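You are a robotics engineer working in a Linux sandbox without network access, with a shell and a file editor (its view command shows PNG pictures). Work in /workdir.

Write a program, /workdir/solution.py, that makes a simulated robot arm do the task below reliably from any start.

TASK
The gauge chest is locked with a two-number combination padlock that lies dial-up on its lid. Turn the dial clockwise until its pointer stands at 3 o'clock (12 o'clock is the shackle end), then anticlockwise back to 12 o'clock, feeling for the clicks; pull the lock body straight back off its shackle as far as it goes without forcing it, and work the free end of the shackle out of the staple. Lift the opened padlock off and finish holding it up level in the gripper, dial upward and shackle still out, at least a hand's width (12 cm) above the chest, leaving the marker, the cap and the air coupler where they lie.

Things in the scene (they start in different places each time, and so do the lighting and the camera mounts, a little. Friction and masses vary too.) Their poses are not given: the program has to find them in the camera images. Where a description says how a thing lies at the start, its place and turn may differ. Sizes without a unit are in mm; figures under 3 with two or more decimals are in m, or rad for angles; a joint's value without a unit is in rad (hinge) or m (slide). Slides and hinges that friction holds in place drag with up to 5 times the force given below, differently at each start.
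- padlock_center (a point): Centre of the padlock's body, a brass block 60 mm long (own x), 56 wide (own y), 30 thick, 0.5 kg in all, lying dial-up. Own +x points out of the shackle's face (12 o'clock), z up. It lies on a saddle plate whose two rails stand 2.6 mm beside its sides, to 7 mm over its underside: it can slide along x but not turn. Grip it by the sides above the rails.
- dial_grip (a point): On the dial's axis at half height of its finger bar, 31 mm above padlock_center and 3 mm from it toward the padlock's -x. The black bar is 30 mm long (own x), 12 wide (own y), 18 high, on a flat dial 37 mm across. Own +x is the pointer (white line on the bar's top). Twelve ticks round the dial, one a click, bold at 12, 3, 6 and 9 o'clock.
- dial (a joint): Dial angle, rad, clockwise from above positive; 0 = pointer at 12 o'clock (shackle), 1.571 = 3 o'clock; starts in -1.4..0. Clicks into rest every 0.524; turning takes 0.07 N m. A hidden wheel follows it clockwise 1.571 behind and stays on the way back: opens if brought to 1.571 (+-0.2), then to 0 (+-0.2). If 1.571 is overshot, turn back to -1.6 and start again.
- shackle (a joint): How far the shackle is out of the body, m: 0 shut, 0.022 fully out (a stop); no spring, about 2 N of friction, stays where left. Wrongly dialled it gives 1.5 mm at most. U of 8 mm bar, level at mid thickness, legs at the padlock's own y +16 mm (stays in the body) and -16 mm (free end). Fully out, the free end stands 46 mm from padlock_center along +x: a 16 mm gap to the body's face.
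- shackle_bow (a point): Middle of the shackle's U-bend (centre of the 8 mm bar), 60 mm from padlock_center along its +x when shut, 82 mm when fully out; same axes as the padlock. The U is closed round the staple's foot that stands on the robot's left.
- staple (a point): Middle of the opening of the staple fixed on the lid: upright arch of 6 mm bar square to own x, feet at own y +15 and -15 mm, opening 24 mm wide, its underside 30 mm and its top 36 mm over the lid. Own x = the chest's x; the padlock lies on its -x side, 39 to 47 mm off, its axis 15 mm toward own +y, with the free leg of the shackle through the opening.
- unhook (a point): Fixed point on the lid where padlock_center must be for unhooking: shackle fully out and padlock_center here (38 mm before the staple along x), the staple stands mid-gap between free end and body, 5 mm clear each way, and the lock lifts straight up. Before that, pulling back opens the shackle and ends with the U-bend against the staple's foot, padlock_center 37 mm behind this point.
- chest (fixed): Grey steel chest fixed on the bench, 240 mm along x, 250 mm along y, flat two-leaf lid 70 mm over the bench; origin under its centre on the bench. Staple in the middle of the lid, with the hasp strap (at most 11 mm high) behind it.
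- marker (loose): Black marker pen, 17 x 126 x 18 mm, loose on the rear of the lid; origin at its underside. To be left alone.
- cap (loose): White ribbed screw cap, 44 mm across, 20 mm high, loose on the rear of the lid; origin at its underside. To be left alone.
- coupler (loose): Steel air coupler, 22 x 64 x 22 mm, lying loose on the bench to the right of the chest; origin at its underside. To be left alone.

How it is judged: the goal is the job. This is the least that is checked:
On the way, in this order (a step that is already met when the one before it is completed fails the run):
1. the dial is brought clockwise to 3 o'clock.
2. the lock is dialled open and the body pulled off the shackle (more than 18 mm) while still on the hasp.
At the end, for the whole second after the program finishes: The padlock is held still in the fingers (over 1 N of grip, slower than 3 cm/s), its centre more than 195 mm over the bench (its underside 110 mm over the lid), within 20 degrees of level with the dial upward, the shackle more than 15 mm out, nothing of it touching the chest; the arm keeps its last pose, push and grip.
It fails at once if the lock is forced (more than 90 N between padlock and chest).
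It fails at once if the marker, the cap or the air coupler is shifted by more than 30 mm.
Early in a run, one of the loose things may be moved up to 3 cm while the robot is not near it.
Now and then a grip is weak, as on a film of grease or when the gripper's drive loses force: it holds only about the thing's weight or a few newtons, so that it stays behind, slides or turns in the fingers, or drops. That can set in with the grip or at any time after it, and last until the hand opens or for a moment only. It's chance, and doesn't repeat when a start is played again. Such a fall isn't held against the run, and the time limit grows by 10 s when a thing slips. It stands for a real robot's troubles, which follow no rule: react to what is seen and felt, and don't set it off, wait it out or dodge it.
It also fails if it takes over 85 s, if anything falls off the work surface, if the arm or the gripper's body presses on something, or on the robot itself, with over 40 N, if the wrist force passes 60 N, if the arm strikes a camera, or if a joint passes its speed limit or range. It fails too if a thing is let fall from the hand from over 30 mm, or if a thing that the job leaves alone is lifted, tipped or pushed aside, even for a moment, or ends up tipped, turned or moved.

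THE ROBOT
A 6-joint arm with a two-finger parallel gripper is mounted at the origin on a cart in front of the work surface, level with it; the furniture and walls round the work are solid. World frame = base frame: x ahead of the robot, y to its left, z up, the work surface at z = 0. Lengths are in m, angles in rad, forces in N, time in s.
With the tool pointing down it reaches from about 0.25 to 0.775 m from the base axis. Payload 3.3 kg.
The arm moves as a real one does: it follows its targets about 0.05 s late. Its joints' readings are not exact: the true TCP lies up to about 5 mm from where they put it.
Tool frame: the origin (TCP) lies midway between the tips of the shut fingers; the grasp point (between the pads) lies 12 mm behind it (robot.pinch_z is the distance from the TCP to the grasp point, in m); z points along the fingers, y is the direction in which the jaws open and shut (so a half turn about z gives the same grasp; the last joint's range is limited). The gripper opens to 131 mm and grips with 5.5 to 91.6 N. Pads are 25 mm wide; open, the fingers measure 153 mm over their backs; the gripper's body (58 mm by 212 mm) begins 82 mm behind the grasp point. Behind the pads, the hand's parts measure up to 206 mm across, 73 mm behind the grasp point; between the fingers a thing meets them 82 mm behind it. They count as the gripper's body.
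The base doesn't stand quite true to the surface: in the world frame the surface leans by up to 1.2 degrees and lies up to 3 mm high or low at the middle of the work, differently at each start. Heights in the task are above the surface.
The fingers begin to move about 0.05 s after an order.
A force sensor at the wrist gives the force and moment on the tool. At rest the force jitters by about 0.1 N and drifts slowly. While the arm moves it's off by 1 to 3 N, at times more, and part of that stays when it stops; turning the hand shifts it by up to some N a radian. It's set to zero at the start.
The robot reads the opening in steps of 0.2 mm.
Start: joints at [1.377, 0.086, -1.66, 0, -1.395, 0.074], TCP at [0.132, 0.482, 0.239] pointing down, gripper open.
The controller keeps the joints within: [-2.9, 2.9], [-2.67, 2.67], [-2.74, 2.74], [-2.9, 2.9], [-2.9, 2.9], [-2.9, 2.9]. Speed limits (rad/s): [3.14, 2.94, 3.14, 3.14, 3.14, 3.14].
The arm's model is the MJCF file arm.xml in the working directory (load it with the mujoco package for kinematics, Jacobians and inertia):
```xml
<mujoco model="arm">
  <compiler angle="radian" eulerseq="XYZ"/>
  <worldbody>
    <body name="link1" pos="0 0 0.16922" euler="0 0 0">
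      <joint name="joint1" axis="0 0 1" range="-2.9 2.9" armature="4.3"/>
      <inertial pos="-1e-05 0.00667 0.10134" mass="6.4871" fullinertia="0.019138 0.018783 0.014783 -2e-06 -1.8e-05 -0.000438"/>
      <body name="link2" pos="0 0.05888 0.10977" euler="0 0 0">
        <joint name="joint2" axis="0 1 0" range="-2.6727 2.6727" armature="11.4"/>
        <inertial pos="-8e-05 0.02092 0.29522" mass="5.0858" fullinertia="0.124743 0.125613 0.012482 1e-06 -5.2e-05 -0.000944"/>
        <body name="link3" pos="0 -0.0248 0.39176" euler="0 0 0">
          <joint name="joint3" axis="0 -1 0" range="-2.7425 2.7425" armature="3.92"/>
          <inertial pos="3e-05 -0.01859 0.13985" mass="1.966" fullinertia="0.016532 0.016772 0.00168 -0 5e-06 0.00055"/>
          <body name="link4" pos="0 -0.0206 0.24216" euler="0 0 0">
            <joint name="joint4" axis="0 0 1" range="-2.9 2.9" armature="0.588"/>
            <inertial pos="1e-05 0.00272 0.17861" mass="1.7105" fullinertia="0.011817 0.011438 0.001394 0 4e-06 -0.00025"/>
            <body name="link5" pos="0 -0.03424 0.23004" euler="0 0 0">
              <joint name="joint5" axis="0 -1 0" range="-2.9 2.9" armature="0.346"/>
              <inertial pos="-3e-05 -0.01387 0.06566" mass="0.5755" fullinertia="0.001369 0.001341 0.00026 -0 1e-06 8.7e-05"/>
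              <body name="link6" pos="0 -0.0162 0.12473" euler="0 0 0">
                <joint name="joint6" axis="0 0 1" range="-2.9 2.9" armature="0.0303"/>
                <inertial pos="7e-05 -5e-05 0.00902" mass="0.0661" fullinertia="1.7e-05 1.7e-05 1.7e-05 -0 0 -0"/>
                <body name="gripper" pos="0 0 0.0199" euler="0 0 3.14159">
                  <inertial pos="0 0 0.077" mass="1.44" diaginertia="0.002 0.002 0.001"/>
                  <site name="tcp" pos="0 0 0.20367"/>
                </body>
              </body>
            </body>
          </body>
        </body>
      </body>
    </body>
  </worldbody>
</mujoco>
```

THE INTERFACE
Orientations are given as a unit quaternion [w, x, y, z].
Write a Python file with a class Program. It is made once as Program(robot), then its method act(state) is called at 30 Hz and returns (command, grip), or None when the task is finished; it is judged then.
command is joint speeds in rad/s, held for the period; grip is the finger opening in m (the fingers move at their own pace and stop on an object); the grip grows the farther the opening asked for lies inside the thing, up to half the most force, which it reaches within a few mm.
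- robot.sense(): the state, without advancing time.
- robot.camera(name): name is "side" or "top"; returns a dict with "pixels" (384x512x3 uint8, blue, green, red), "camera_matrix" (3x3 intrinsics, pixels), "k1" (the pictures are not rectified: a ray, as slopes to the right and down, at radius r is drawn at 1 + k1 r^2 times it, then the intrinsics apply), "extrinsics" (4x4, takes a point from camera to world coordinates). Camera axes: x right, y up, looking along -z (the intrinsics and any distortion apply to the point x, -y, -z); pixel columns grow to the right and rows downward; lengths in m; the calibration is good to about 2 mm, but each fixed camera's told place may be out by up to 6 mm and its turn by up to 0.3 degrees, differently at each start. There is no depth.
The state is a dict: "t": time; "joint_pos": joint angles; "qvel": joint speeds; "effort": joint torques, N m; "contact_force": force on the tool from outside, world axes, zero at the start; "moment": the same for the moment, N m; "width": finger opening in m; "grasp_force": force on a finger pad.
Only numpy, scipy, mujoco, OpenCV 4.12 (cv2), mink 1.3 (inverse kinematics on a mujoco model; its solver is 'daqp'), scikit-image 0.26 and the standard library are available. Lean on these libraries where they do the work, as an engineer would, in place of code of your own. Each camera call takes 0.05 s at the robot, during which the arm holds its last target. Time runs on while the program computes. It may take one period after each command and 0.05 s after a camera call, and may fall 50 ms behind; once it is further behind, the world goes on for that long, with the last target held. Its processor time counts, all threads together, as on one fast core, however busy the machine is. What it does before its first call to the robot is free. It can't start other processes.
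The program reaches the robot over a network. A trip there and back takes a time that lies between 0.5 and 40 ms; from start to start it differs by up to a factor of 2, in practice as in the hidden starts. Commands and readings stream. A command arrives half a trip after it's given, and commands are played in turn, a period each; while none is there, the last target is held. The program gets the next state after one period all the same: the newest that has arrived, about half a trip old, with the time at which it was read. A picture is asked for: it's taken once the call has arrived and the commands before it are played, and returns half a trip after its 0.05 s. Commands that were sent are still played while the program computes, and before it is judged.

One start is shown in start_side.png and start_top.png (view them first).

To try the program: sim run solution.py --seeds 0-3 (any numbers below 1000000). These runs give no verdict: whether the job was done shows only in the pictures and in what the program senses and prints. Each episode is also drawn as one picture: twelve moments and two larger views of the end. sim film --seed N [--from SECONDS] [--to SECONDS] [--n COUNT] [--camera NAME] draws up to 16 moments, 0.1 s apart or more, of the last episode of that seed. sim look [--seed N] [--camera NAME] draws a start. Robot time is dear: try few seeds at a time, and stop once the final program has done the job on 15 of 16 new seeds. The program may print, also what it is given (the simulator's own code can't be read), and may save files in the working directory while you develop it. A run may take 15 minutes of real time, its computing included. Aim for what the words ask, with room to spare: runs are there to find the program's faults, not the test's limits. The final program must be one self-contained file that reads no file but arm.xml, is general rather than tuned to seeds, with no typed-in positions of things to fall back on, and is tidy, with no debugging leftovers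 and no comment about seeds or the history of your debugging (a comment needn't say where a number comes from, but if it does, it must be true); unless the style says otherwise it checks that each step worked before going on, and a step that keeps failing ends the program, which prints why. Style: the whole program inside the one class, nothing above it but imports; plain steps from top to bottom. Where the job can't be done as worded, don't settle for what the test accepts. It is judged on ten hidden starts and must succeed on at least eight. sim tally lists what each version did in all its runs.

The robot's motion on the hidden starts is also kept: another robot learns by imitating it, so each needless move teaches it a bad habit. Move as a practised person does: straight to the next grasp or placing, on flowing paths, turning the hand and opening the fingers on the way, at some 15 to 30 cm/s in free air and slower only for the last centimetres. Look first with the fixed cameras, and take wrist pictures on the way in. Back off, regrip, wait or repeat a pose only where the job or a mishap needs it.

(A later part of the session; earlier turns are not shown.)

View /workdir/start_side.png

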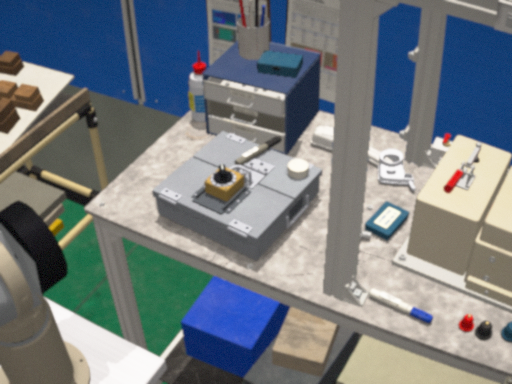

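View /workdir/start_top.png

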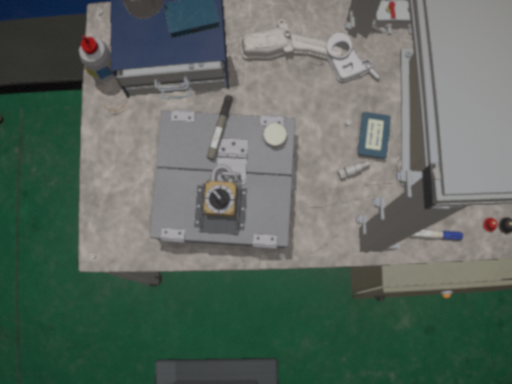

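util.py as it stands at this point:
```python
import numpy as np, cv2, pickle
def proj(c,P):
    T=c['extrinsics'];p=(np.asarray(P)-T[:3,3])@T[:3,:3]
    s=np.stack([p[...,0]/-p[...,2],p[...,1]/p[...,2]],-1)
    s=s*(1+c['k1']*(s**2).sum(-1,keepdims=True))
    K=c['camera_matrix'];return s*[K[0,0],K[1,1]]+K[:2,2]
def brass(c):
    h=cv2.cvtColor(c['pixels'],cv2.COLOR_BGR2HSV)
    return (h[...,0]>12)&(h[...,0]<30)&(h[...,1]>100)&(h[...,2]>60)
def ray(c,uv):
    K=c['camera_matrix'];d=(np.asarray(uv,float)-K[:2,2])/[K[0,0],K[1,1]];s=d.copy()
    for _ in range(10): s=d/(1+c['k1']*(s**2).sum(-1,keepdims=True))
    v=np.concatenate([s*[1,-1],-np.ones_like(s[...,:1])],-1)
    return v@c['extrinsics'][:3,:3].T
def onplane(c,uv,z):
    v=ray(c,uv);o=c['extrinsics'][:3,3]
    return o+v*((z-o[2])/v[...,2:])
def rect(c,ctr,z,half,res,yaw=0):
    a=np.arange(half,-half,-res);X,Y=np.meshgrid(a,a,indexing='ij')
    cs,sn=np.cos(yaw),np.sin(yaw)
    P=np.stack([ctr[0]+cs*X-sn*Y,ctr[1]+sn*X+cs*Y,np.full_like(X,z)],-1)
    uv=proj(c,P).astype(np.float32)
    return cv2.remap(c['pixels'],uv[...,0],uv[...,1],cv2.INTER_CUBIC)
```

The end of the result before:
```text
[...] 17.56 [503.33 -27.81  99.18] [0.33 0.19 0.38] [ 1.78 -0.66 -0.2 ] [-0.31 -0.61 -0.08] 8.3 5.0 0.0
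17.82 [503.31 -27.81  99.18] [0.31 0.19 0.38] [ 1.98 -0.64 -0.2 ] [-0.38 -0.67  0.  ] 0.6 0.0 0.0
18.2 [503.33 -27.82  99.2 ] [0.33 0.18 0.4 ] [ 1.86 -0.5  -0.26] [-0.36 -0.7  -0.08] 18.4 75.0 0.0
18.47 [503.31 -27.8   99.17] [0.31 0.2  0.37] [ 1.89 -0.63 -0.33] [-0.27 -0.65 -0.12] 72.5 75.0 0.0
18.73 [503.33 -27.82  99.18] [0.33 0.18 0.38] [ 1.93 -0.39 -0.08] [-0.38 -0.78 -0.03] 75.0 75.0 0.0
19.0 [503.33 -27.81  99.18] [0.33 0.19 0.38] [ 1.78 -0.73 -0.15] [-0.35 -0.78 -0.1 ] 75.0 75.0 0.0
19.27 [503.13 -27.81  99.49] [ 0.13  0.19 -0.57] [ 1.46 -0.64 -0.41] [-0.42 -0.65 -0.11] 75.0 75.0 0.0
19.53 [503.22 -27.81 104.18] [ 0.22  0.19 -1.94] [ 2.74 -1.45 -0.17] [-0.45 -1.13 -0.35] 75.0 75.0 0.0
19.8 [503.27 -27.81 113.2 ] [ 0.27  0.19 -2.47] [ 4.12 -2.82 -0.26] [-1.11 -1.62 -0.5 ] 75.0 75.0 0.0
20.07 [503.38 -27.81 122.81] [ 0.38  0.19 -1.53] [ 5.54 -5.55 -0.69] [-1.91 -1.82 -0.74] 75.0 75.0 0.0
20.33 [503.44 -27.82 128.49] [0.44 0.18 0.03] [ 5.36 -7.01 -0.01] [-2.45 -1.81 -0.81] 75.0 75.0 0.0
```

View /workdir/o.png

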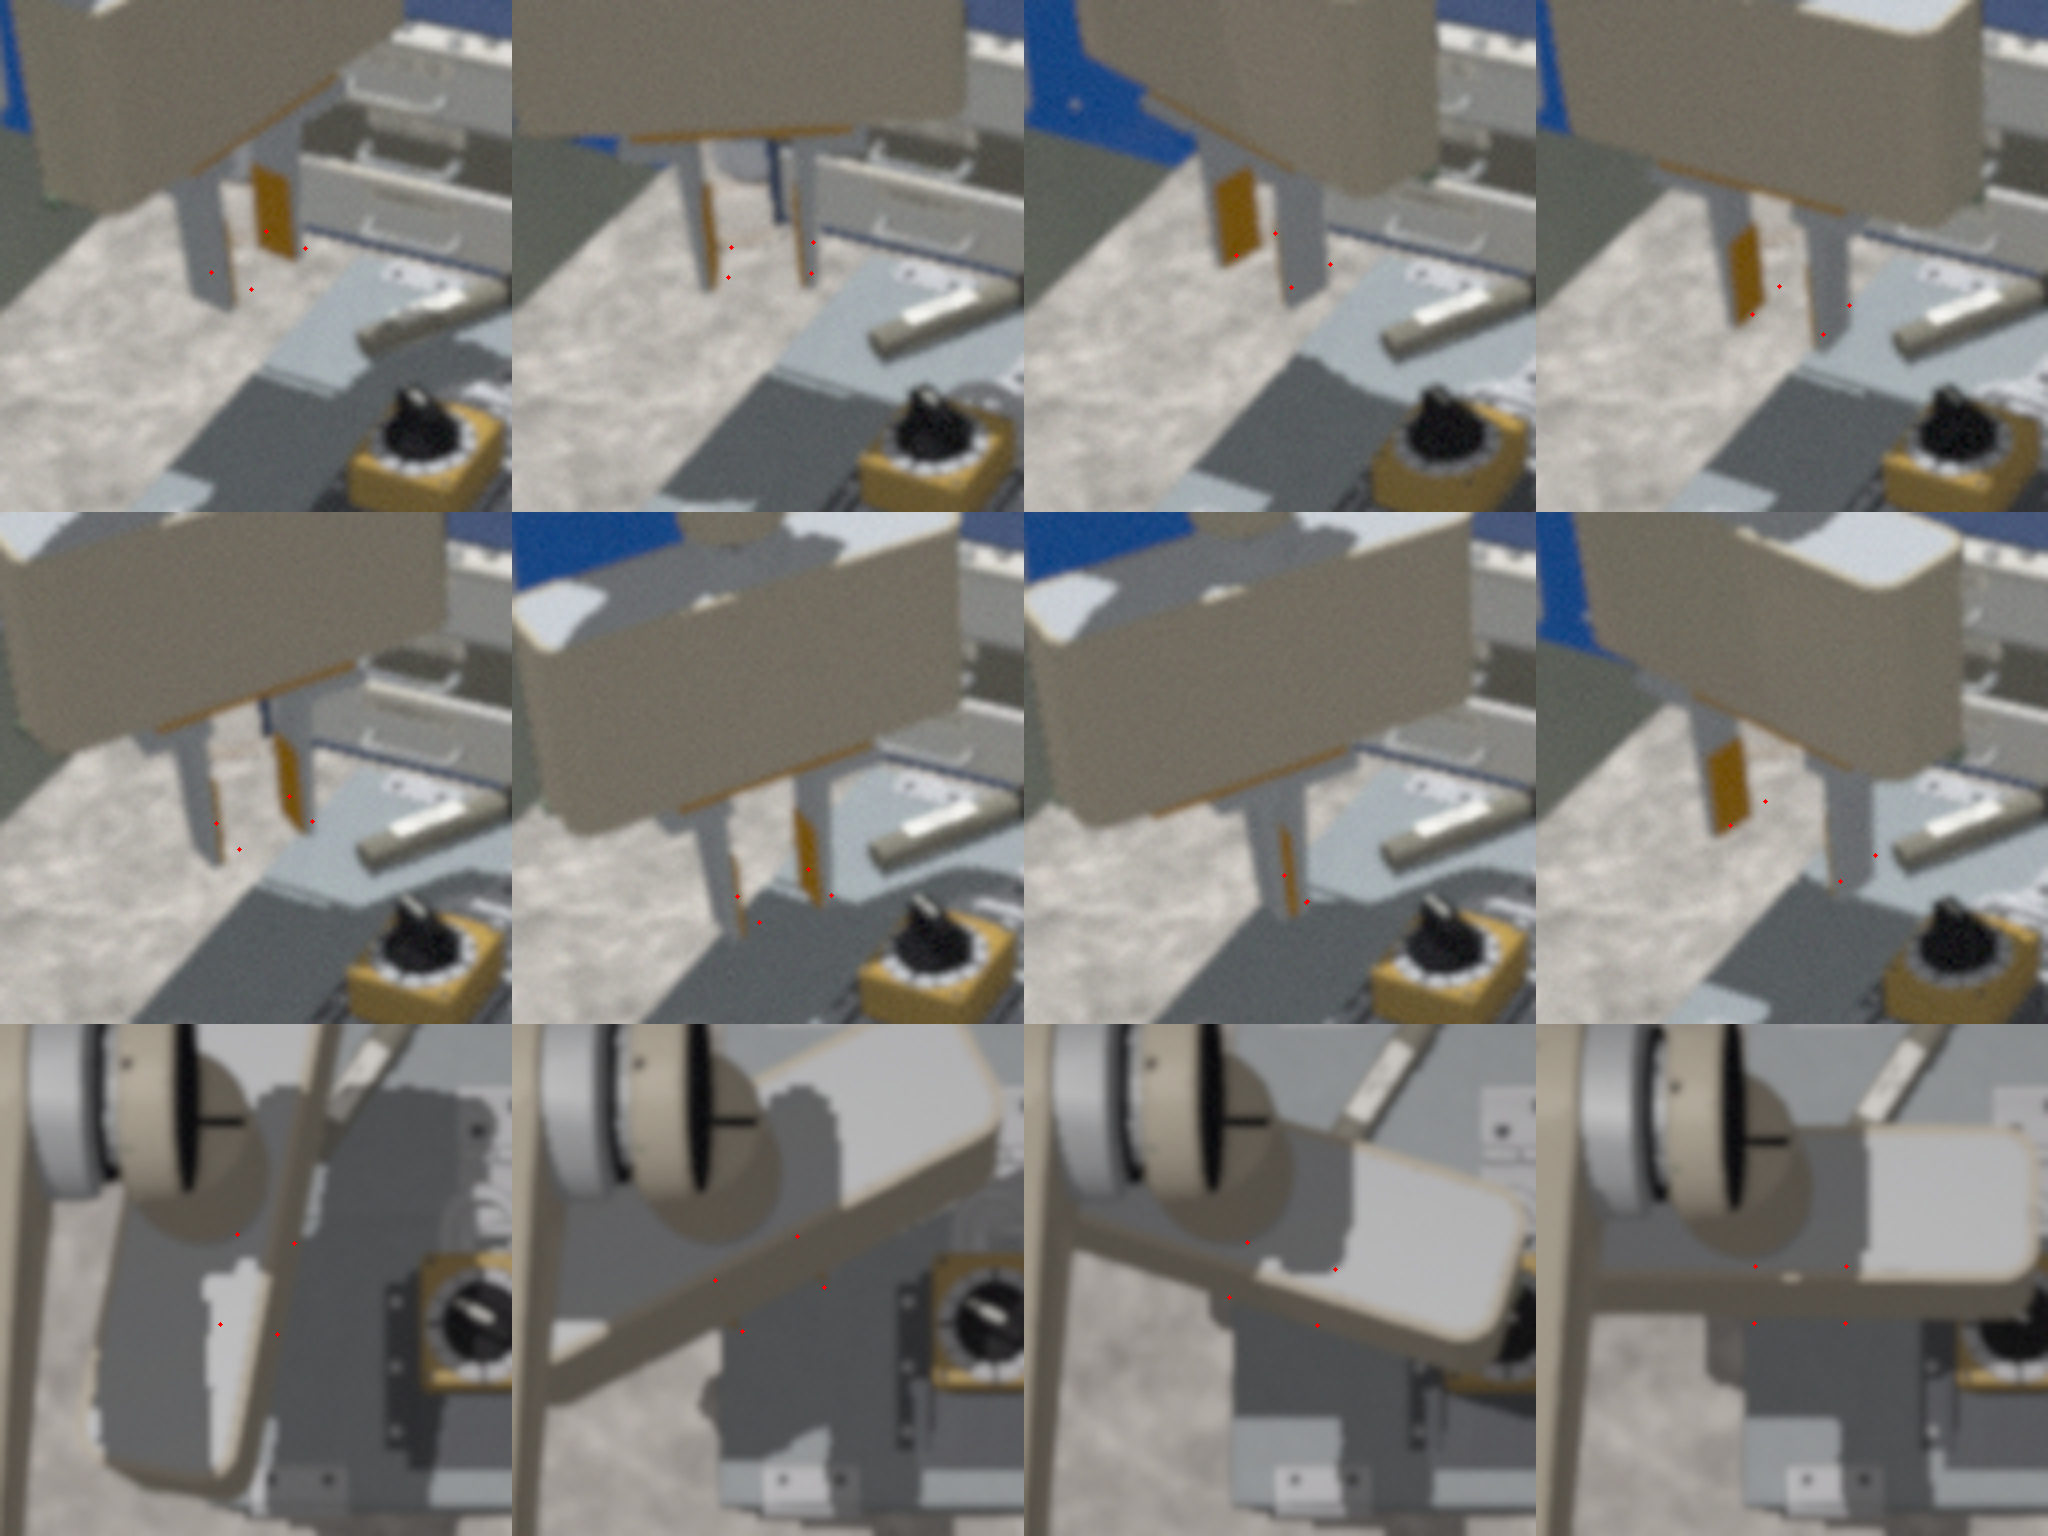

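```bash
cd /workdir; cat > v5.py <<'E'
from util import *
from scipy.optimize import minimize
import itertools
log,pics=pickle.load(open('data/p6.pkl','rb'))
def box(lo,hi): return np.array(list(itertools.product(*zip(lo,hi))))
def feat(c):
    b,g,r=cv2.split(c['pixels'].astype(np.float32)); return r-b
def render(c,solids,u,v,h,sig=.8,S=4):
    im=np.zeros((2*h*S,2*h*S),np.float32)
    for P,val in solids:
        q=((proj(c,P)-[u-h,v-h]+.5)*S-.5)*16
        cv2.fillConvexPoly(im,cv2.convexHull(np.round(q).astype(np.int32)),val,shift=4)
    return cv2.GaussianBlur(cv2.resize(im,(2*h,2*h),interpolation=cv2.INTER_AREA),(0,0),sig)
def hand(c,T,w,L,th,wd,fw):
    eye=(c['extrinsics'][:3,3]-T[:3,3])@T[:3,:3];out=[]
    for s in ((-1,1) if eye[1]>0 else (1,-1)):
        pad=(box((-wd,s*w/2,-L),(wd,s*(w/2+th),0)),1.)
        fin=(box((-fw,s*(w/2+th),-.07),(fw,s*(w/2+.011),0)),0.)
        out+= [fin,pad] if s*eye[1]<w/2 else [pad,fin]
    return [(P@T[:3,:3].T+T[:3,3],v) for P,v in out]
def ev(x,show=False):
    tot=0;ims=[]
    for p in pics[1:]:
        c=p['side'];T=p['T'];u,v=proj(c,T[:3,3]+[0,0,.02]).astype(int);h=24
        f=feat(c)[v-h:v+h,u-h:u+h].copy()
        t=render(c,hand(c,T,p['w'],*(x[:4]/1e3)),u,v,h,x[4],S=8)
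        W=np.array([[1,0,-3.5],[0,1,3]],np.float32)
        f=np.maximum(f,25)
        cc,W=cv2.findTransformECC(t,f,W,cv2.MOTION_TRANSLATION,(3,50,1e-5),None,1)
        tot+=cc
        if show:
            print(round(cc,3),W[:,2]);ims.append(np.vstack([(f-25)*3,255*cv2.warpAffine(t,W,(2*h,2*h))]))
    if show: cv2.imwrite('o.png',cv2.resize(np.hstack(ims).clip(0,255).astype(np.uint8),None,fx=5,fy=5,interpolation=0))
    return -tot
x0=np.array([45,2,12.5,12.5,.8])
r=minimize(ev,x0,method='Nelder-Mead',options=dict(initial_simplex=np.vstack([x0,x0+np.diag([5,1,1,1,.2])]),maxfev=300))
print(r.x);ev(r.x,True)
E
python v5.py
```

View /workdir/o.png

```text
Traceback (most recent call last):
  File "/workdir/v5.py", line 36, in <module>
    r=minimize(ev,x0,method='Nelder-Mead',options=dict(initial_simplex=np.vstack([x0,x0+np.diag([5,1,1,1,.2])]),maxfev=300))
  File "/workdir/v5.py", line 29, in ev
    cc,W=cv2.findTransformECC(t,f,W,cv2.MOTION_TRANSLATION,(3,50,1e-5),None,1)
         ~~~~~~~~~~~~~~~~~~~~^^^^^^^^^^^^^^^^^^^^^^^^^^^^^^^^^^^^^^^^^^^^^^^^^
cv2.error: OpenCV(4.12.0) /io/opencv/modules/video/src/ecc.cpp:574: error: (-7:Iterations do not converge) NaN encountered. in function 'findTransformECC'
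```

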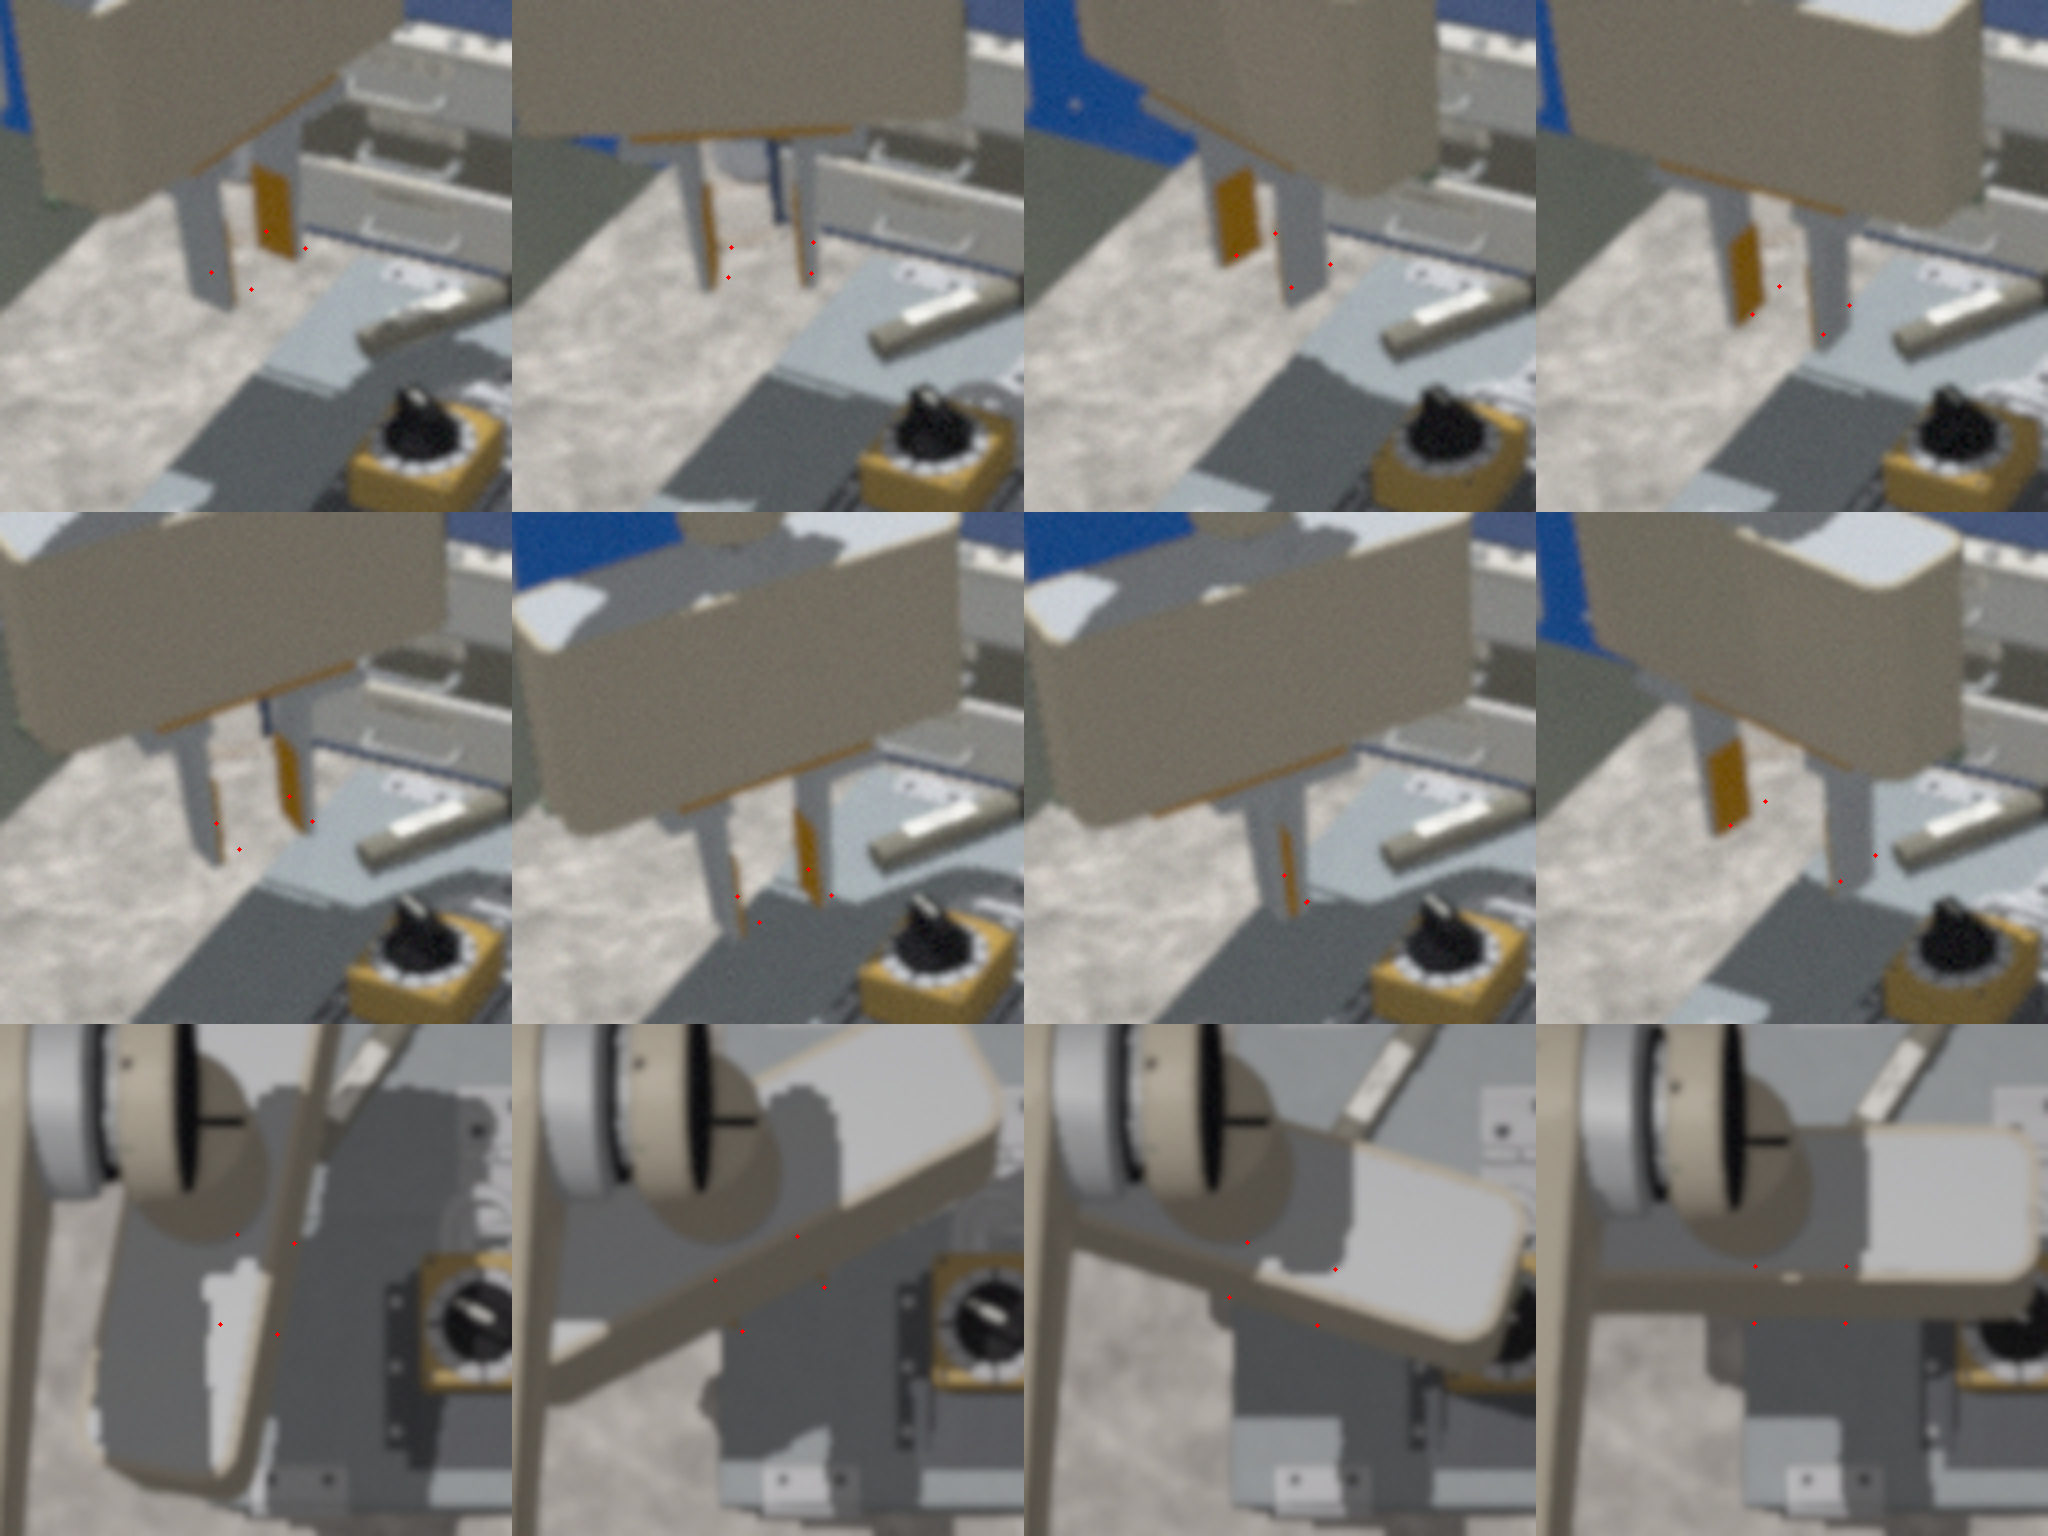

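```bash
cd /workdir; cat > vis.py <<'E'
from util import *
import itertools
def box(lo,hi): return np.array(list(itertools.product(*zip(lo,hi))))
def feat(c):
    b,g,r=cv2.split(c['pixels'].astype(np.float32)); return np.maximum(r-b-25,0)
def render(c,solids,u,v,h,sig=.8,S=4):
    im=np.zeros((2*h*S*2,2*h*S*2),np.float32)
    for P,val in solids:
        q=((proj(c,P)-[u-h,v-h]+.5)*S*2-.5)*16
        cv2.fillConvexPoly(im,cv2.convexHull(np.round(q).astype(np.int32)),float(val),shift=4)
    return cv2.GaussianBlur(cv2.resize(im,None,fx=.5,fy=.5,interpolation=cv2.INTER_AREA),(0,0),sig*S)
def match(c,F,solids,ctr,h,m,sig=.8,S=4):
    u,v=proj(c,ctr).astype(int)
    t=render(c,solids,u,v,h,sig,S)
    f=cv2.resize(F[v-h-m:v+h+m,u-h-m:u+h+m],None,fx=S,fy=S,interpolation=cv2.INTER_CUBIC)
    r=cv2.matchTemplate(f,t,cv2.TM_CCOEFF_NORMED);_,cc,_,(i,j)=cv2.minMaxLoc(r[1:-1,1:-1]);i+=1;j+=1
    pk=lambda a:.5*(a[0]-a[2])/(a[0]-2*a[1]+a[2])
    d=np.array([i+pk(r[j,i-1:i+2]),j+pk(r[j-1:j+2,i])])/S-m
    f=f[j:j+len(t),i:i+len(t)];g=(f*t).sum()/(t*t).sum()
    return cc,d,np.vstack([f/g*200,t*200,128+(f/g-t)*200])
def hand(c,T,w,L,th,wd,fw):
    eye=(c['extrinsics'][:3,3]-T[:3,3])@T[:3,:3];out=[]
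    for s in ((-1,1) if eye[1]>0 else (1,-1)):
        pad=(box((-wd,s*w/2,-L),(wd,s*(w/2+th),0)),1.)
        fin=(box((-fw,s*(w/2+th),-.07),(fw,s*(w/2+.007),0)),0.)
        out+= [fin,pad] if s*eye[1]<w/2 else [pad,fin]
    return [(P@T[:3,:3].T+T[:3,3],v) for P,v in out]
E
cat > v5.py <<'E'
from vis import *
from scipy.optimize import minimize
log,pics=pickle.load(open('data/p6.pkl','rb'))
def ev(x,show=False):
    tot=0;ims=[]
    for p in pics[1:]:
        c=p['side'];T=p['T']
        cc,d,im=match(c,feat(c),hand(c,T,p['w'],*(x[:4]/1e3)),T[:3,3]+[0,0,.015],24,8,x[4])
        tot+=cc;ims.append(im)
        if show: print(round(cc,3),d)
    if show: cv2.imwrite('o.png',np.hstack(ims).clip(0,255).astype(np.uint8))
    return -tot
x0=np.array([45,2,12.5,12.5,.8])
r=minimize(ev,x0,method='Nelder-Mead',options=dict(initial_simplex=np.vstack([x0,x0+np.diag([5,1,1,1,.2])]),maxfev=200))
print(r.x);ev(r.x,True)
E
python v5.py
```

View /workdir/o.png

```text
[44.40751184  0.66207702  9.63936218 15.22390628  0.70384072]
0.995 [-2.2376432  2.7955627]
0.962 [-3.4668827  2.7315836]
0.995 [-3.327331   2.6217518]
0.987 [-3.513093   2.9231834]
0.967 [-2.235218   2.8240938]
0.961 [-2.270483   3.0493002]
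1.0 [nan nan]
0.993 [-3.328229   2.6198854]
/workdir/vis.py:17: RuntimeWarning: invalid value encountered in scalar divide
  pk=lambda a:.5*(a[0]-a[2])/(a[0]-2*a[1]+a[2])
/workdir/vis.py:19: RuntimeWarning: invalid value encountered in scalar divide
  f=f[j:j+len(t),i:i+len(t)];g=(f*t).sum()/(t*t).sum()
/workdir/v5.py:11: RuntimeWarning: invalid value encountered in cast
  if show: cv2.imwrite('o.png',np.hstack(ims).clip(0,255).astype(np.uint8))
```

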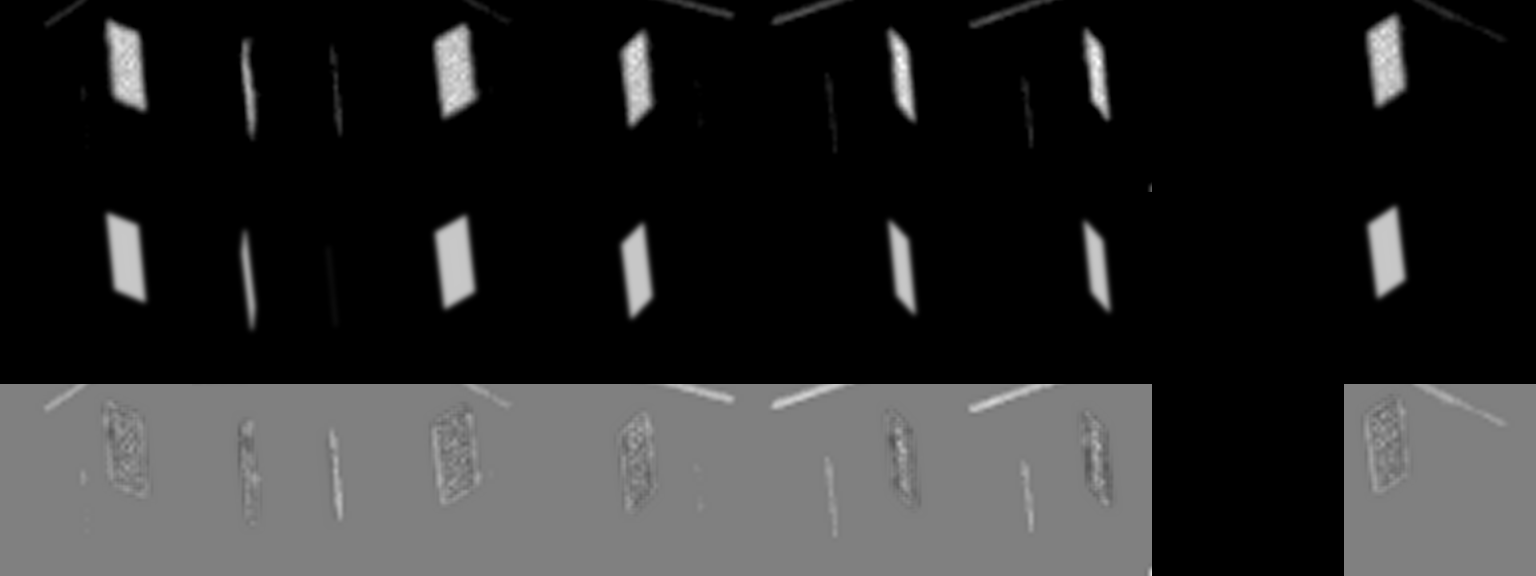

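```bash
cd /workdir; cat > v5.py <<'E'
from vis import *
from scipy.optimize import minimize
log,pics=pickle.load(open('data/p6.pkl','rb'))
def feat(c):
    b,g,r=cv2.split(c['pixels'].astype(np.float32)); return np.maximum(r-b-.06*(r+g+b),0)
def hand(c,T,w,L,th,wd,o):
    eye=(c['extrinsics'][:3,3]-T[:3,3])@T[:3,:3];out=[]
    for s in ((-1,1) if eye[1]>0 else (1,-1)):
        pad=(box((-wd,s*(w/2+o),-L),(wd,s*(w/2+th),0)),1.)
        fin=(box((-wd,s*(w/2+th),-.07),(wd,s*(w/2+.007),0)),0.)
        out+= [fin,pad] if s*eye[1]<w/2 else [pad,fin]
    return [(P@T[:3,:3].T+T[:3,3],v) for P,v in out]
def ev(x,show=False):
    tot=0;ims=[];D=[]
    for p in pics[1:7]+pics[8:]:
        c=p['side'];T=p['T']
        cc,d,im=match(c,feat(c),hand(c,T,p['w'],*(x[:4]/1e3)),T[:3,3]+[0,0,.012],22,8,x[4])
        tot+=cc;ims.append(im);D.append(d)
        if show: print(round(cc,3),d)
    if show: cv2.imwrite('o.png',np.hstack(ims).clip(0,255).astype(np.uint8))
    return -tot+.5*np.var(D,axis=0).sum()
x0=np.array([45,2.5,10,.5,.7])
r=minimize(ev,x0,method='Nelder-Mead',options=dict(initial_simplex=np.vstack([x0,x0+np.diag([2,1,1,.5,.1])]),maxfev=200))
print(r.x);ev(r.x,True)

def disc(r,z0,z1,x=-.003):
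    a=np.linspace(0,2*np.pi,24,endpoint=False);return np.array([(x+r*np.cos(t),r*np.sin(t),z) for t in a for z in(z0,z1)])
def Rz(a): return np.array([[np.cos(a),-np.sin(a),0],[np.sin(a),np.cos(a),0],[0,0,1]])
def lock(p,yaw,x,th):
    ch,rr,rh,top=x[0]/1e3,x[1]/1e3,x[2]/1e3,x[3]
    o=np.array([(sx*(.03-a),sy*(.028-b),sz*.015) for sx in(1,-1) for sy in (1,-1) for sz in(1,-1) for a,b in((ch,0),(0,ch))])
    S=[(o,1),(o[o[:,2]>0],top),(disc(rr,.015,.015+rh),0),(disc(.0185,.015,.022),0),(box((-.015,-.006,.022),(.015,.006,.04))@Rz(th).T-[.003,0,0],0),(box((-.07,-.0306,-.015),(.03,-.0306-x[4]/1e3,-.008)),0)]
    return [(P@Rz(yaw).T+p,v) for P,v in S]
G=[([.5036,-.0279],-12.9,1.3),([.498,-.1238],-.4,1.05),([.5029,-.0822],-9,1),([.5131,-.0923],7.4,.5),([.4873,-.0922],-8.4,.5),([.5304,-.1177],-10.8,.5)]
DD=[pickle.load(open(f'data/g{i}.pkl','rb')) for i in range(6)]
def ev2(x,show=False):
    tot=0;ims=[]
    for d,(p,y,th) in zip(DD,G):
        p=np.r_[p,.089];row=[]
        for n in('side','top'):
            c=d[n][0]
            cc,dd,im=match(c,feat(c),lock(p,np.radians(y),x,th),p,26,8,.7);tot+=cc;row.append(im)
            if show:print(n,round(cc,3),dd)
        ims.append(np.vstack(row))
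    if show: cv2.imwrite('o2.png',np.hstack(ims).clip(0,255).astype(np.uint8))
    return -tot
x0=np.array([3,26,1,1.5,3])
r=minimize(ev2,x0,method='Nelder-Mead',options=dict(initial_simplex=np.vstack([x0,x0+np.diag([1,1,1,.2,1])]),maxfev=150))
print(r.x);ev2(r.x,True)
E
python v5.py
```

View /workdir/o2.png

```text
[44.64962738  1.70591039  9.82113824  1.12821098  0.75288937]
0.994 [-2.576682   3.1222353]
0.983 [-2.9818673  2.6998396]
0.995 [-3.004127  2.883811]
0.994 [-3.070095   3.0678797]
0.986 [-2.674296   3.0141573]
0.969 [-2.6918864  3.2944918]
0.992 [-2.9998503  2.8890266]
[ 6.27050996 26.57757839  3.00952885  2.35887374 -2.86370107]
side 0.951 [-0.33848047  1.4460859 ]
top 0.959 [0.16046429 0.30489635]
side 0.939 [-2.5470161  3.5830593]
top 0.96 [ 0.14042759 -0.23409557]
side 0.94 [-2.690721  -0.7498064]
top 0.965 [ 0.13214493 -0.04111481]
side 0.927 [7.121254  1.4112701]
top 0.972 [ 0.3430977  -0.23118925]
side 0.949 [-0.668231   -0.57266474]
top 0.959 [0.23292828 0.17288399]
side 0.928 [ 1.8852959  -0.22291851]
top 0.965 [ 0.10009766 -0.2315979 ]
```

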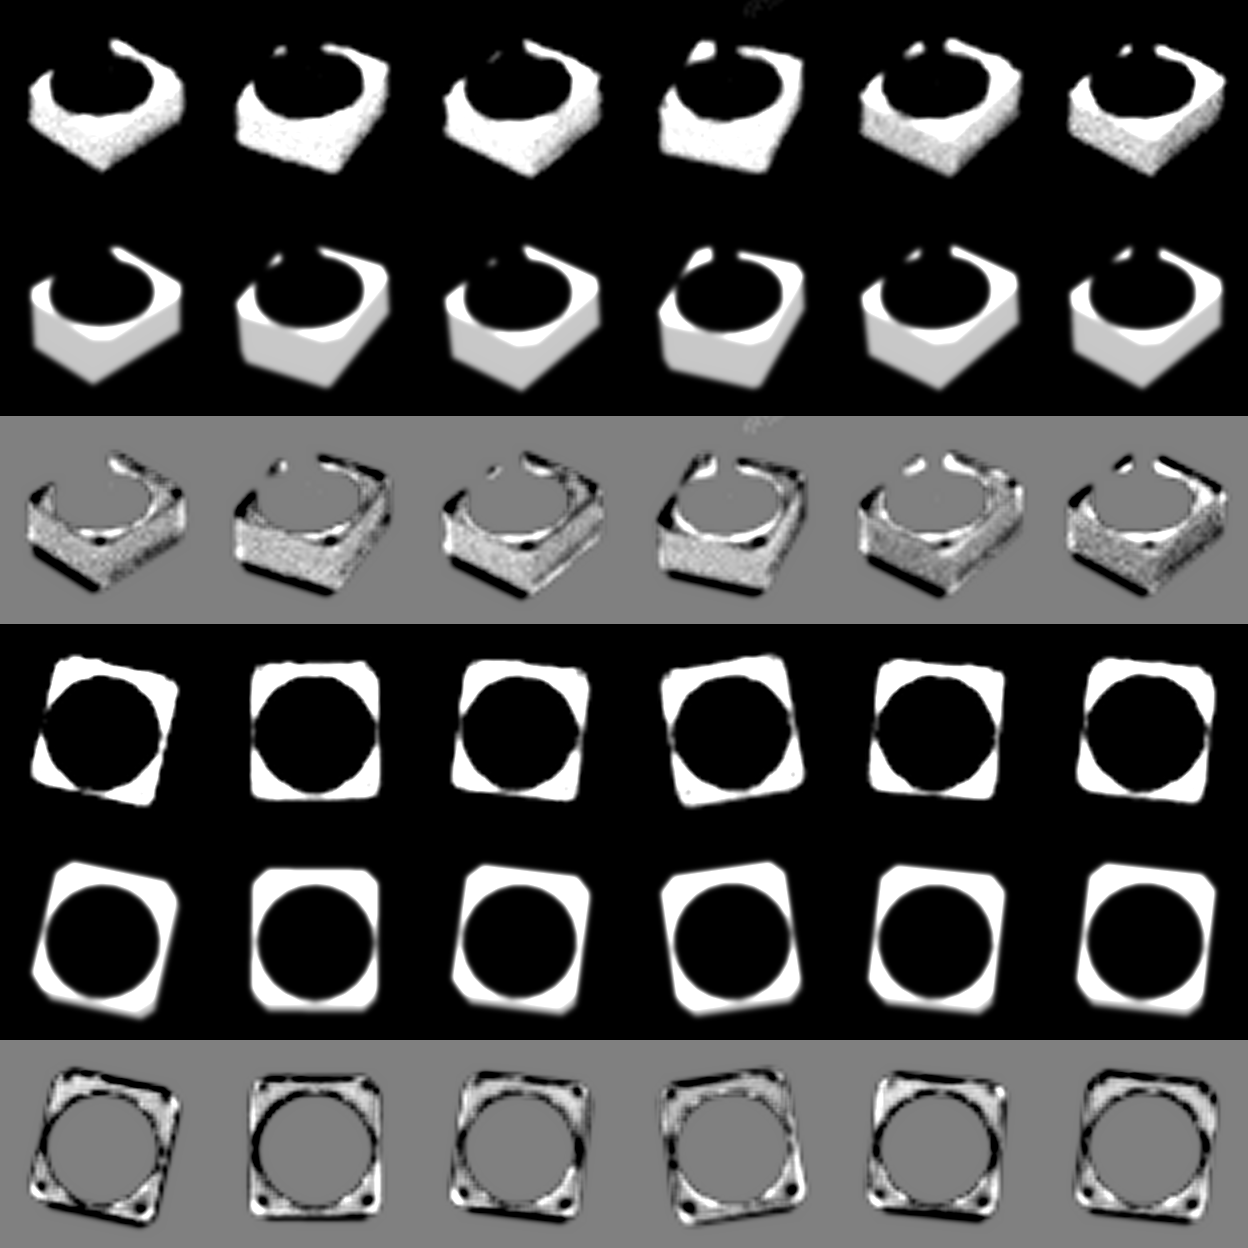

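```bash
cd /workdir; cat > v6.py <<'E'
from vis import *
from scipy.optimize import minimize
log,pics=pickle.load(open('data/p6.pkl','rb'))
def feat(c):
    b,g,r=cv2.split(c['pixels'].astype(np.float32)); return np.clip((r-b)/(r+g+b+10)-.06,0,.2)
def disc(r,z0,z1,x=-.003):
    a=np.linspace(0,2*np.pi,24,endpoint=False);return np.array([(x+r*np.cos(t),r*np.sin(t),z) for t in a for z in(z0,z1)])
def Rz(a): return np.array([[np.cos(a),-np.sin(a),0],[np.sin(a),np.cos(a),0],[0,0,1]])
def lock(p,yaw,x,th):
    ch,rr,rh,bot,sh=x[:5]/1e3
    o=np.array([(sx*(.03-a-sh),sy*(.028-b-sh),sz) for sx in(1,-1) for sy in (1,-1) for sz in(.015,-bot) for a,b in((ch,0),(0,ch))])
    S=[(o,1),(disc(rr,.015,.015+rh),0),(box((-.015,-.006,.022),(.015,.006,.04))@Rz(th).T-[.003,0,0],0),(box((-.07,-.0306,-.015),(.03,-.0336,-.008)),0)]
    return [(P@Rz(yaw).T+p,v) for P,v in S]
G=[([.5036,-.0279],-12.9,1.3),([.498,-.1238],-.4,1.05),([.5029,-.0822],-9,1),([.5131,-.0923],7.4,.5),([.4873,-.0922],-8.4,.5),([.5304,-.1177],-10.8,.5)]
DD=[pickle.load(open(f'data/g{i}.pkl','rb')) for i in range(6)]
def ev2(x,show=False):
    tot=0;ims=[]
    for d,(p,y,th) in zip(DD,G):
        p=np.r_[p,.089];row=[]
        for n in('side','top'):
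            c=d[n][0]
            cc,dd,im=match(c,feat(c),lock(p,np.radians(y),x,th),p,26,8,x[5]);tot+=cc;row.append(im)
            if show:
                ys=y+np.arange(-5,5.1,.5);s=[match(c,feat(c),lock(p,np.radians(k),x,th),p,26,8,x[5])[0] for k in ys];a=np.polyfit(ys,s,2)
                print(n,round(cc,3),dd,y,-a[1]/2/a[0])
        ims.append(np.vstack(row))
    if show: cv2.imwrite('o2.png',np.hstack(ims).clip(0,255).astype(np.uint8))
    return -tot
x0=np.array([2,26.5,1.5,12,.5,.6])
r=minimize(ev2,x0,method='Nelder-Mead',options=dict(initial_simplex=np.vstack([x0,x0+np.diag([1,1,1,2,.5,.1])]),maxfev=200))
print(r.x);ev2(r.x,True)
for p in pics:
    c=p['side'];P=np.array([.498,-.1238,.089]);print(match(c,feat(c),lock(P,0,r.x,1.05),P,26,8,.6)[:2])
# lid seam direction
for d,(p,y,th) in zip(DD,G):
    c=d['top'][0];s=[];ys=y+np.arange(-4,4.01,.1)
    for k in ys:
        g=rect(c,p,.07,.1,.001,np.radians(k)).astype(float).mean(2)[35:75]
        pr=np.hstack([g[:,15:65],g[:,160:]]).mean(1);s.append((np.median(pr)-pr.min()))
    print(y,ys[np.argmax(s)],max(s))
E
python v6.py
```

View /workdir/o2.png

```text
[ 3.39530559 26.95144268  1.62571498  9.62153906  0.92567898  0.72747133]
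side 0.979 [-0.5472212  1.0343666] -12.9 -11.888238020394379
top 0.963 [0.00161743 0.04871273] -12.9 -12.877065521113112
side 0.981 [-2.8385792  3.512764 ] -0.4 1.5223352094569138
top 0.949 [ 0.08251381 -0.3408656 ] -0.4 0.6682205557065505
side 0.984 [-2.8526454 -0.9389157] -9 -7.6590926051588495
top 0.964 [ 0.11424923 -0.25518656] -9 -8.289616538914471
side 0.967 [6.7305346 1.4155321] 7.4 8.73690650919391
top 0.963 [ 0.15694523 -0.285079  ] 7.4 8.581522436557748
side 0.978 [-0.94845724 -0.7805929 ] -8.4 -5.149362828205679
top 0.949 [ 0.11428738 -0.0233016 ] -8.4 -7.0133839984901565
side 0.946 [ 1.5757809  -0.62916374] -10.8 -8.886196410024244
top 0.959 [ 0.07820606 -0.39126778] -10.8 -10.549670472026154
(0.9796618819236755, array([-2.8309684,  3.540368 ], dtype=float32))
(0.9773192405700684, array([-2.8935423,  3.4663506], dtype=float32))
(0.9769917726516724, array([-2.910778 ,  3.5820112], dtype=float32))
(0.9775993824005127, array([-2.9228783,  3.7641935], dtype=float32))
(0.9745821952819824, array([-2.8544078,  3.6819334], dtype=float32))
(0.9805932641029358, array([-2.8886542,  3.4785213], dtype=float32))
(0.9818258285522461, array([-2.9172487,  3.4628181], dtype=float32))
(0.9818353652954102, array([-2.915205,  3.470253], dtype=float32))
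(0.9771486520767212, array([-2.8740363,  3.7776651], dtype=float32))
-12.9 -12.699999999999996 24.55370370370369
-0.4 0.10000000000000353 23.622222222222206
-9 -7.599999999999995 19.76666666666665
7.4 8.700000000000005 27.09999999999998
-8.4 -6.199999999999995 24.770370370370387
-10.8 -9.999999999999996 31.185185185185176
```

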